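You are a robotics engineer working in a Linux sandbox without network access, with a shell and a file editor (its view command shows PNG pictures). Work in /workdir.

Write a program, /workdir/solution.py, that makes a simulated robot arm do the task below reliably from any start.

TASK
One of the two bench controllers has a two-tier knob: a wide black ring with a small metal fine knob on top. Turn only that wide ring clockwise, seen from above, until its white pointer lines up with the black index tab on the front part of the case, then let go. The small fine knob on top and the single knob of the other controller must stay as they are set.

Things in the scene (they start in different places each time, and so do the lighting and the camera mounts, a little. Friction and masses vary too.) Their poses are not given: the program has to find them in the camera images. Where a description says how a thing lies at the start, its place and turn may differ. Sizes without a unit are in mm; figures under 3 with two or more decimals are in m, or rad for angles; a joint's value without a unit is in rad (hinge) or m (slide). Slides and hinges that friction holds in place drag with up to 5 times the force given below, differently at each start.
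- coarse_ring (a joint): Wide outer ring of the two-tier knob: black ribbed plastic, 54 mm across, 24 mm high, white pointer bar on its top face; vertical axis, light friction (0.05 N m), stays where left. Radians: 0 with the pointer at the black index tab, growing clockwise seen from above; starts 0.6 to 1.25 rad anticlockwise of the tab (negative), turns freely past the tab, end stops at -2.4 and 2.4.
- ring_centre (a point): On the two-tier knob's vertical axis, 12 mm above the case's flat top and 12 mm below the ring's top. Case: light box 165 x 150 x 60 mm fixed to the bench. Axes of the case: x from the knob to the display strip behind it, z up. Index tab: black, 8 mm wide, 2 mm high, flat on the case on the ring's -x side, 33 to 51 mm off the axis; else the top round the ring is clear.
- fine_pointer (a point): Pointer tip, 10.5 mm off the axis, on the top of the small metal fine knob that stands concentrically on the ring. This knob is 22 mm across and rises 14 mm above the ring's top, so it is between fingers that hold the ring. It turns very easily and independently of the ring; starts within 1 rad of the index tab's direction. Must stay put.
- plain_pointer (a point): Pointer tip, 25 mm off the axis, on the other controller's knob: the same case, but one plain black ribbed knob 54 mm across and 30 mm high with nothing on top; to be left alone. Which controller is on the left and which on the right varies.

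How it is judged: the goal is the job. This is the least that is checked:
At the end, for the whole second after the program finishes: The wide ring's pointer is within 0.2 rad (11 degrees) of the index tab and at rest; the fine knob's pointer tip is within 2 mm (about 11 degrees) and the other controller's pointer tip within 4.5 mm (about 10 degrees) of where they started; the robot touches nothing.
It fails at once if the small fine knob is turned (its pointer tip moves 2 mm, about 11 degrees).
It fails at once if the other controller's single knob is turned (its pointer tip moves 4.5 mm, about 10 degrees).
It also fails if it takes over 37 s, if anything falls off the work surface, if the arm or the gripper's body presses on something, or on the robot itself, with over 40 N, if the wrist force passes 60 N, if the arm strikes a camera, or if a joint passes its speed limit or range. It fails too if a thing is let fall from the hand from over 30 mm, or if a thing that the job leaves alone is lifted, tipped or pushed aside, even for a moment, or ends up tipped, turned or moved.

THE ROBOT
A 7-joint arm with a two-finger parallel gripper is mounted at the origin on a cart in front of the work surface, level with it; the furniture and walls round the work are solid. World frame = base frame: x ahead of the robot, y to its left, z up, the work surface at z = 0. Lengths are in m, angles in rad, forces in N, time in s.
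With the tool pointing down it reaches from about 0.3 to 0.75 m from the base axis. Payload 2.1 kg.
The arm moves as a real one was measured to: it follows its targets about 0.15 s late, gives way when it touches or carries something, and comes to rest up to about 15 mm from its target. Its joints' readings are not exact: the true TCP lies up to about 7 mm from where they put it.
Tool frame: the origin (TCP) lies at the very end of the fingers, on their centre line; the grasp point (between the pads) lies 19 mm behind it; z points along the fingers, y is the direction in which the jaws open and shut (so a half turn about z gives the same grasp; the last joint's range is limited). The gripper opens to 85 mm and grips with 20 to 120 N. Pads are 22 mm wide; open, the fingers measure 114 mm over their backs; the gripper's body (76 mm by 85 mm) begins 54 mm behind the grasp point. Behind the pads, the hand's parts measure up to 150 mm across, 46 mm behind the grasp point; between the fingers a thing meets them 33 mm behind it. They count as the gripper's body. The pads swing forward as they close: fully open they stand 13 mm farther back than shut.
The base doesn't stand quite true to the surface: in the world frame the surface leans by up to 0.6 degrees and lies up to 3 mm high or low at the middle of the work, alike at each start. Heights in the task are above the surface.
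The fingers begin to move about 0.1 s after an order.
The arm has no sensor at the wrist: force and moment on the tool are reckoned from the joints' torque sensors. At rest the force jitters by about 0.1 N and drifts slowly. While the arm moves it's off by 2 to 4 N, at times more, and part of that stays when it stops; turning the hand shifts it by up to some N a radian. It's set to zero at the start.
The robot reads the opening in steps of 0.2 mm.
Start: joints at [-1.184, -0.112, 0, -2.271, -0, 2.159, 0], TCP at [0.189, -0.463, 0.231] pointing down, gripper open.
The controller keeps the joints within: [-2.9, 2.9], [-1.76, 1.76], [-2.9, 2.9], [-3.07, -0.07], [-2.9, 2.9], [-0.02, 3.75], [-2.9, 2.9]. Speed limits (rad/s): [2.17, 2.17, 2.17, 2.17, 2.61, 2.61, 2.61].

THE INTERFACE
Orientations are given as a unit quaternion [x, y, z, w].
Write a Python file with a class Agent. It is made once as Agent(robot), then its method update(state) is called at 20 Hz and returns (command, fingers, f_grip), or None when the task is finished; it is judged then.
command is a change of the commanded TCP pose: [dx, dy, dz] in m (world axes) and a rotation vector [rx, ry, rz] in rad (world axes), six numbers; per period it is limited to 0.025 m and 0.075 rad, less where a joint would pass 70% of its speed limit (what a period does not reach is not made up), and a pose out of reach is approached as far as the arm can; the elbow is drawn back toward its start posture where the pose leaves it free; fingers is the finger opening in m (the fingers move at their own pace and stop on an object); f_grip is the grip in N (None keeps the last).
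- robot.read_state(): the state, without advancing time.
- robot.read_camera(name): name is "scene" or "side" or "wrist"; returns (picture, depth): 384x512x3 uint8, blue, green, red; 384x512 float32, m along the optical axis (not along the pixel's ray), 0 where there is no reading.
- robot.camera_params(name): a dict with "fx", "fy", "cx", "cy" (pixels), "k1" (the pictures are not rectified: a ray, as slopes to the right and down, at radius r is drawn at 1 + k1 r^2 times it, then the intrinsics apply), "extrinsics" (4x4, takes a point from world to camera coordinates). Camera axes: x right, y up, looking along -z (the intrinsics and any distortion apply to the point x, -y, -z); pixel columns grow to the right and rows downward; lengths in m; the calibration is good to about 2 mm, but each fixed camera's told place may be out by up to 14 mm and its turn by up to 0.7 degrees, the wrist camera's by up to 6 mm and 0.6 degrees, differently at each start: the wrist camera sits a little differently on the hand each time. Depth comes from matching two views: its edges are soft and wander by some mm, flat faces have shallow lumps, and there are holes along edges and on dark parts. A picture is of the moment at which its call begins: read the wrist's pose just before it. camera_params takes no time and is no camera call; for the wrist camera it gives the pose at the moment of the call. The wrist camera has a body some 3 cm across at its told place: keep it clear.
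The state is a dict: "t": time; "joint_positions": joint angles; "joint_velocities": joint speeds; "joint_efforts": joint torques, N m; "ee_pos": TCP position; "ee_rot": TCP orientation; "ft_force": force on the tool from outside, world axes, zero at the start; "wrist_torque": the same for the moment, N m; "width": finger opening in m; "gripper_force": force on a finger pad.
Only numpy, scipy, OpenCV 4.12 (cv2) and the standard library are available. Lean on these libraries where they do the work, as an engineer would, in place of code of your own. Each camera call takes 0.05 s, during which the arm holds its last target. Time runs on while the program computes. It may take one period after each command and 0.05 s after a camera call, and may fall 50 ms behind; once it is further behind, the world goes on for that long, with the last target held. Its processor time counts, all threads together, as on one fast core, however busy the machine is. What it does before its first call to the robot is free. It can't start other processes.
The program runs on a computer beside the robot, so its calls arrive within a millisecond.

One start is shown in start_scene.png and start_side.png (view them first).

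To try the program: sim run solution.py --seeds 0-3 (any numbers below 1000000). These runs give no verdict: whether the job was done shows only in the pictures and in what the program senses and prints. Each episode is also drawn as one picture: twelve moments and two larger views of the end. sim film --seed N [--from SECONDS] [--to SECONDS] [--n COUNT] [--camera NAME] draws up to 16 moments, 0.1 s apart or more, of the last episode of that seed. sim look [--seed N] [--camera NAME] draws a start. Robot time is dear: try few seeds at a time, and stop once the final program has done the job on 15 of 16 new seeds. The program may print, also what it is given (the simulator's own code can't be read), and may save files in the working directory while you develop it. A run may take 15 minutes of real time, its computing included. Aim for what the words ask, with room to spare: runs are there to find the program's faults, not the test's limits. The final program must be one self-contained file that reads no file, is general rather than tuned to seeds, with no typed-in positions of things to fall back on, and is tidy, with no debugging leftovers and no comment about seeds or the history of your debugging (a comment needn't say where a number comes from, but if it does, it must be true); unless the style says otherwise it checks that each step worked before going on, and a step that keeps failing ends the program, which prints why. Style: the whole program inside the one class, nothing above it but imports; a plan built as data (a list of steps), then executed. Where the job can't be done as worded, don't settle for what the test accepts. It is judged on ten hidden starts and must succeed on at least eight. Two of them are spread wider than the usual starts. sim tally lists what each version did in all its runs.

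View /workdir/start_scene.png

View /workdir/start_side.png

```bash
cd /workdir; ls -la; sim --help; sim run --help; sim look --help; sim film --help; nproc; python3 -c "import matplotlib; print(1)"
```

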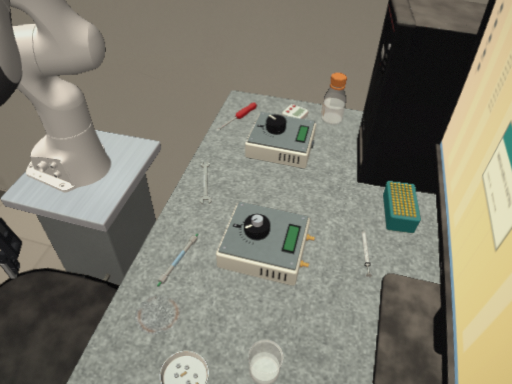

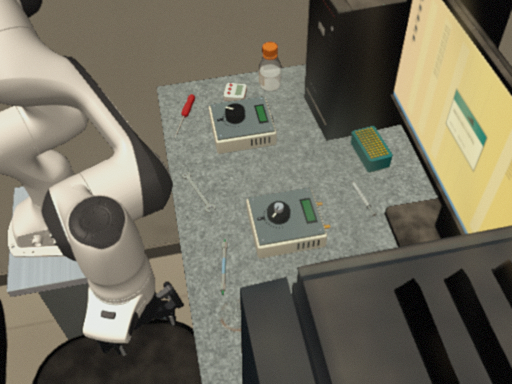

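```text
total 576
drwxr-xr-x  3 agent agent   4096 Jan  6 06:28 .
drwxr-xr-x 23 root  root    4096 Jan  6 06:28 ..
drwxr-xr-x  2 agent agent   4096 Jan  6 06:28 pics
-rw-r--r--  1 agent agent 252390 Jan  1  1970 start_scene.png
-rw-r--r--  1 agent agent 319536 Jan  1  1970 start_side.png
usage: sim [-h] {run,look,film,tally} ...

positional arguments:
  {run,look,film,tally}

options:
  -h, --help            show this help message and exit
usage: sim run [-h] [--seeds SEEDS] [--film] program

positional arguments:
  program

options:
  -h, --help     show this help message and exit
  --seeds SEEDS
  --film
usage: sim look [-h] [--seed SEED] [--camera CAMERA]

options:
  -h, --help       show this help message and exit
  --seed SEED
  --camera CAMERA
usage: sim film [-h] [--seed SEED] [--from START] [--to STOP] [--n N]
                [--camera CAMERA]

options:
  -h, --help       show this help message and exit
  --seed SEED
  --from START
  --to STOP
  --n N
  --camera CAMERA
4
Traceback (most recent call last):
  File "<string>", line 1, in <module>
    import matplotlib; print(1)
    ^^^^^^^^^^^^^^^^^
ModuleNotFoundError: No module named 'matplotlib'
```

```bash
cd /workdir; for s in 0 1 2 3; do for c in scene side wrist; do sim look --seed $s --camera $c; done; done; ls pics; sim tally
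```

```text
picture: /workdir/pics/look_1.png
picture: /workdir/pics/look_2.png
picture: /workdir/pics/look_3.png
picture: /workdir/pics/look_4.png
picture: /workdir/pics/look_5.png
picture: /workdir/pics/look_6.png
picture: /workdir/pics/look_7.png
picture: /workdir/pics/look_8.png
picture: /workdir/pics/look_9.png
picture: /workdir/pics/look_10.png
picture: /workdir/pics/look_11.png
picture: /workdir/pics/look_12.png
look_1.png
look_10.png
look_11.png
look_12.png
look_2.png
look_3.png
look_4.png
look_5.png
look_6.png
look_7.png
look_8.png
look_9.png
no runs yet
```

```bash
cd /workdir; python3 -c "
import cv2,numpy as np
I=[cv2.imread(f'pics/look_{i}.png') for i in range(1,13)]
print(I[0].shape)
cv2.imwrite('m.png',np.vstack([np.hstack(I[3*i:3*i+3]) for i in range(4)]))"
```

View /workdir/m.png

```text
(384, 512, 3)
```

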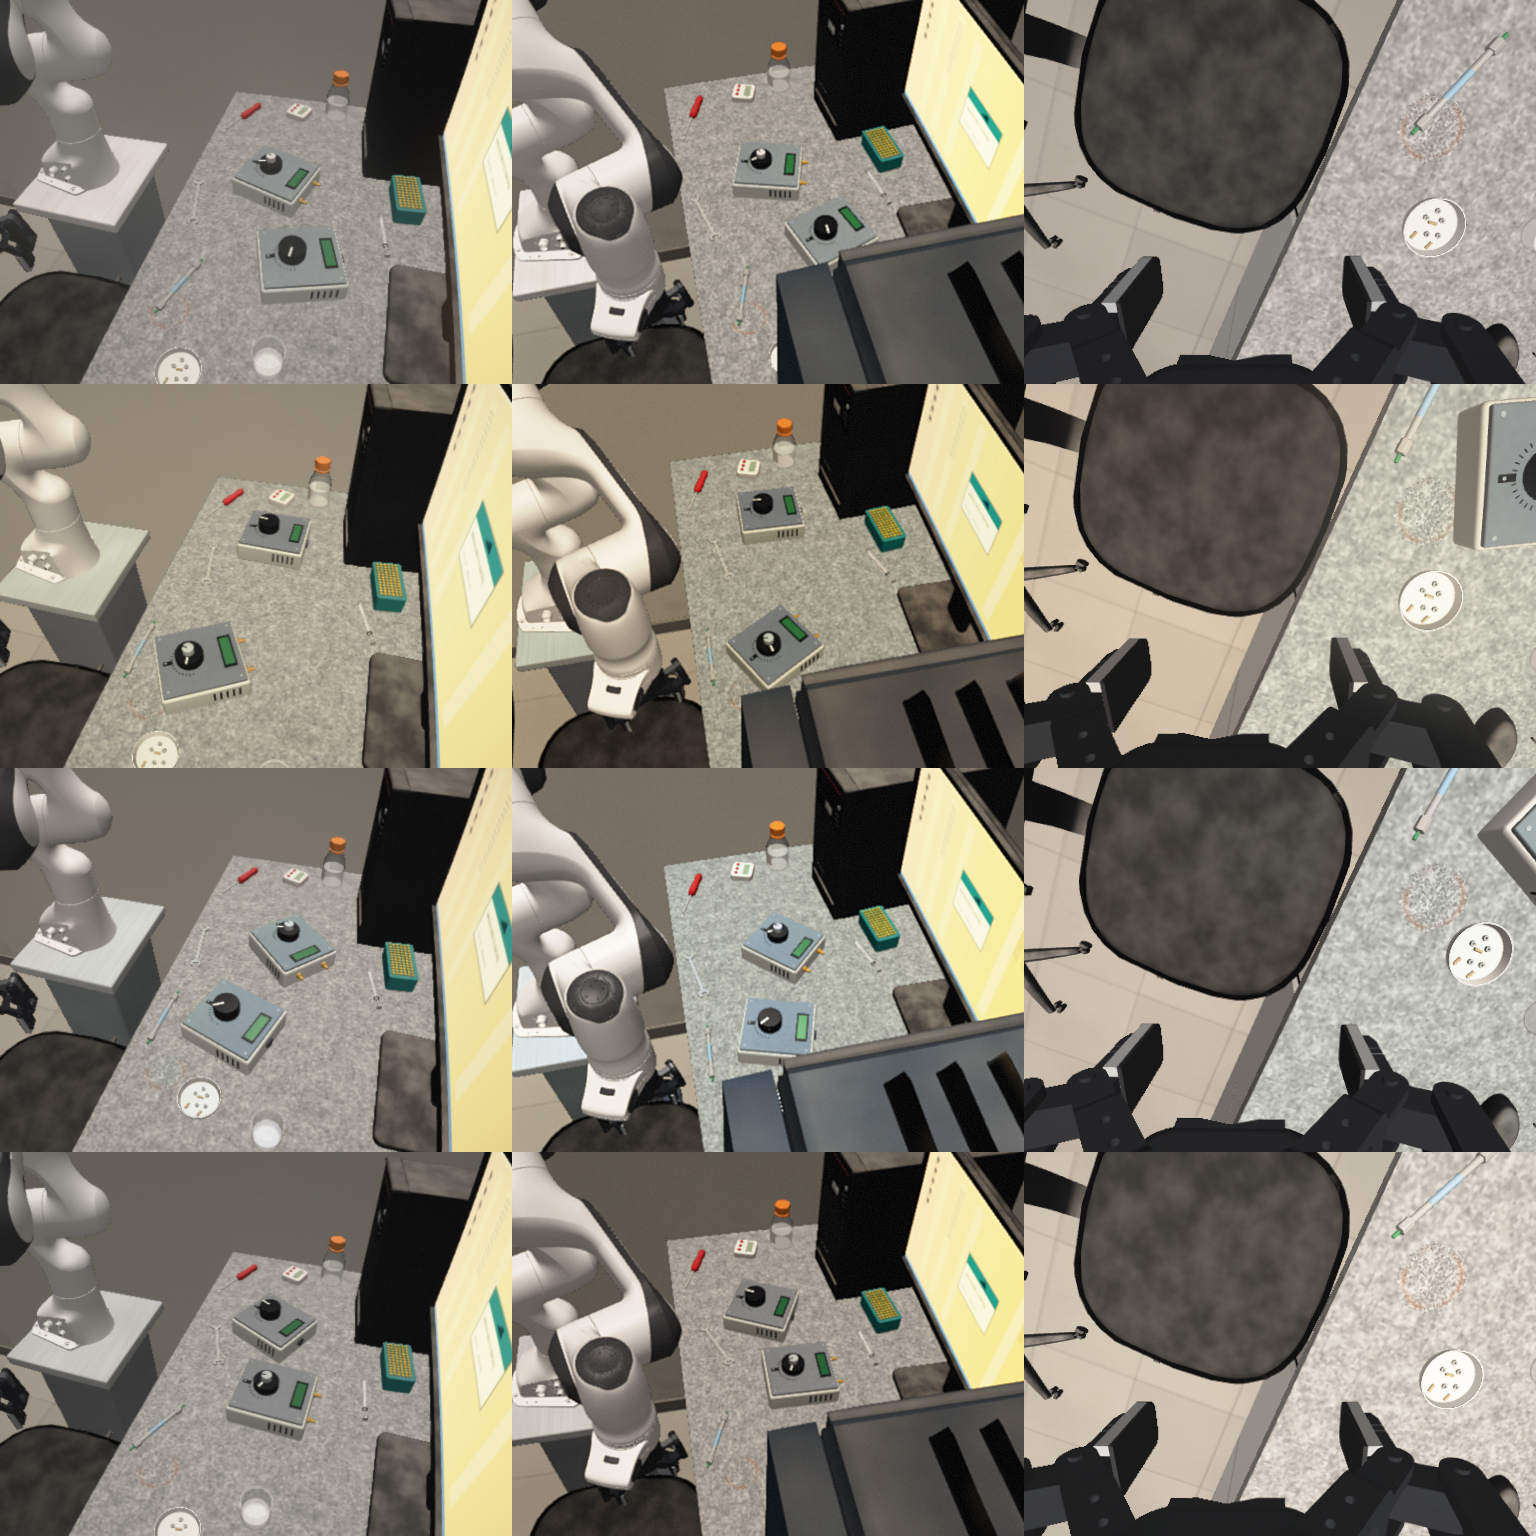

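```bash
cd /workdir; mkdir -p data; cat > probe0.py <<'E'
import numpy as np, pickle, time
class Agent:
    def __init__(s, robot): s.r=robot
    def update(s, st):
        d={'st':st}
        for c in ('scene','side','wrist'):
            d[c]=(s.r.camera_params(c),)+tuple(s.r.read_camera(c))
        pickle.dump(d,open(f'data/p0_{time.time():.3f}.pkl','wb'))
        print(st); 
        for c in ('scene','side','wrist'): print(d[c][0], np.linalg.inv(d[c][0]['extrinsics']).round(3))
        return None
E
sim run probe0.py --seeds 0-1; ls data
```

```text
seed 0: ran (1.45 s)
  peaks (forces smoothed over 0.04 s; joint_speed as a share of its limit): {'wrist_N': 0.06, 'joint_speed': 0.0}
  printed:
    {'t': 0.0, 'joint_positions': array([-1.18400934e+00, -1.12135371e-01,  7.70001365e-05, -2.27283839e+00,
           -1.40919246e-07,  2.15912654e+00,  1.79272218e-05]), 'joint_velocities': array([-0.00384346, -0.00093136, -0.00297959,  0.00059486,  0.00209232,
            0.00592593,  0.00059795]), 'joint_efforts': array([ -0.06132732, -26.01214545,  -0.17022165,  22.93834957,
             0.5869552 ,   2.57268371,   0.05518549]), 'ee_pos': array([ 0.18833019, -0.46228357,  0.23065277]), 'ee_rot': array([ 8.29839798e-01, -5.58001155e-01, -6.56558358e-04, -4.36204027e-04]), 'ft_force': array([0., 0., 0.]), 'wrist_torque': array([-0.00288043, -0.00186317, -0.00433262]), 'gripper_force': 0.0, 'width': 0.08530499999999999}
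    {'fx': 405.5740310841904, 'fy': 405.5740310841904, 'cx': 251.08913245443875, 'cy': 188.44950777096759, 'k1': -0.11165010117164269, 'extrinsics': array([[ 0.96945503,  0.24414899, -0.02341387, -0.42149086],
           [-0.14961897,  0.66432851,  0.73231263,  0.02830786],
           [ 0.19434789, -0.70644101,  0.68056594, -1.08127187],
           [ 0.        ,  0.        ,  0.        ,  1.        ]])} [[ 0.969 -0.15   0.194  0.623]
     [ 0.244  0.664 -0.706 -0.68 ]
     [-0.023  0.732  0.681  0.705]
     [ 0.     0.     0.     1.   ]]
    {'fx': 573.2889428882002, 'fy': 573.2889428882002, 'cx': 259.32193412672314, 'cy': 186.3120344617096, 'k1': -0.08166691681214916, 'extrinsics': array([[ 0.97484598, -0.22136935, -0.02590211, -0.46439873],
           [ 0.18375143,  0.73248696,  0.65551374, -0.1058448 ],
           [-0.12613769, -0.64378448,  0.75473891, -1.38436493],
           [ 0.        ,  0.        ,  0.        ,  1.        ]])} [[ 0.975  0.184 -0.126  0.298]
     [-0.221  0.732 -0.644 -0.917]
     [-0.026  0.656  0.755  1.102]
     [ 0.     0.     0.     1.   ]]
    {'fx': 306.7086481734651, 'fy': 306.7086481734651, 'cx': 253.92612304815643, 'cy': 195.2870481949649, 'k1': -0.03446316239752641, 'extrinsics': array([[ 9.26031446e-01,  3.77446225e-01, -3.27614198e-04,
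            -1.43018399e-02],
           [-3.61757577e-01,  8.87292401e-01, -2.86083292e-01,
             5.14537089e-01],
           [-1.07690369e-01,  2.65040642e-01,  9.58204698e-01,
            -2.34946563e-01],
           [ 0.00000000e+00,  0.00000000e+00,  0.00000000e+00,
             1.00000000e+00]])} [[ 0.926 -0.362 -0.108  0.174]
     [ 0.377  0.887  0.265 -0.389]
     [-0.    -0.286  0.958  0.372]
     [ 0.     0.     0.     1.   ]]
seed 1: ran (1.45 s)
  peaks (forces smoothed over 0.04 s; joint_speed as a share of its limit): {'wrist_N': 0.06, 'joint_speed': 0.0}
  printed:
    {'t': 0.0, 'joint_positions': array([-1.18399788e+00, -1.12124861e-01,  6.10068060e-05, -2.27284981e+00,
            3.09868742e-06,  2.15915687e+00, -4.74038076e-06]), 'joint_velocities': array([-0.00328166,  0.00049541,  0.00435016,  0.00391843,  0.00257457,
            0.00300976,  0.00169862]), 'joint_efforts': array([ -0.05959981, -25.99929111,  -0.1640421 ,  22.95365123,
             0.59840569,   2.57762068,   0.05498423]), 'ee_pos': array([ 0.18832983, -0.4622865 ,  0.23064502]), 'ee_rot': array([ 8.29844389e-01, -5.57994333e-01, -6.51812537e-04, -4.35727312e-04]), 'ft_force': array([0., 0., 0.]), 'wrist_torque': array([ 0.00427548, -0.00978209,  0.00289413]), 'gripper_force': 0.0, 'width': 0.08530499999999999}
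    {'fx': 405.5740310841904, 'fy': 405.5740310841904, 'cx': 251.08913245443875, 'cy': 188.44950777096759, 'k1': -0.11165010117164269, 'extrinsics': array([[ 0.97362062,  0.22816098,  0.00233775, -0.47694619],
           [-0.15912834,  0.67162685,  0.72359903,  0.03805013],
           [ 0.16352696, -0.70488293,  0.69021662, -1.05302859],
           [ 0.        ,  0.        ,  0.        ,  1.        ]])} [[ 0.974 -0.159  0.164  0.643]
     [ 0.228  0.672 -0.705 -0.659]
     [ 0.002  0.724  0.69   0.7  ]
     [ 0.     0.     0.     1.   ]]
    {'fx': 573.2889428882002, 'fy': 573.2889428882002, 'cx': 259.32193412672314, 'cy': 186.3120344617096, 'k1': -0.08166691681214916, 'extrinsics': array([[ 0.97968272, -0.20012664, -0.01308065, -0.47687207],
           [ 0.16340229,  0.75868632,  0.63063045, -0.06953006],
           [-0.11628184, -0.61995516,  0.77597303, -1.40306391],
           [ 0.        ,  0.        ,  0.        ,  1.        ]])} [[ 0.98   0.163 -0.116  0.315]
     [-0.2    0.759 -0.62  -0.913]
     [-0.013  0.631  0.776  1.126]
     [ 0.     0.     0.     1.   ]]
    {'fx': 306.7086481734651, 'fy': 306.7086481734651, 'cx': 253.92612304815643, 'cy': 195.2870481949649, 'k1': -0.03446316239752641, 'extrinsics': array([[ 9.26031446e-01,  3.77446225e-01, -3.27614198e-04,
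            -1.42956638e-02],
           [-3.61757577e-01,  8.87292401e-01, -2.86083292e-01,
             5.14536433e-01],
           [-1.07690369e-01,  2.65040642e-01,  9.58204698e-01,
            -2.34946573e-01],
           [ 0.00000000e+00,  0.00000000e+00,  0.00000000e+00,
             1.00000000e+00]])} [[ 0.926 -0.362 -0.108  0.174]
     [ 0.377  0.887  0.265 -0.389]
     [-0.    -0.286  0.958  0.372]
     [ 0.     0.     0.     1.   ]]
2 run
p0_1799216989.935.pkl
p0_1799216992.047.pkl
```

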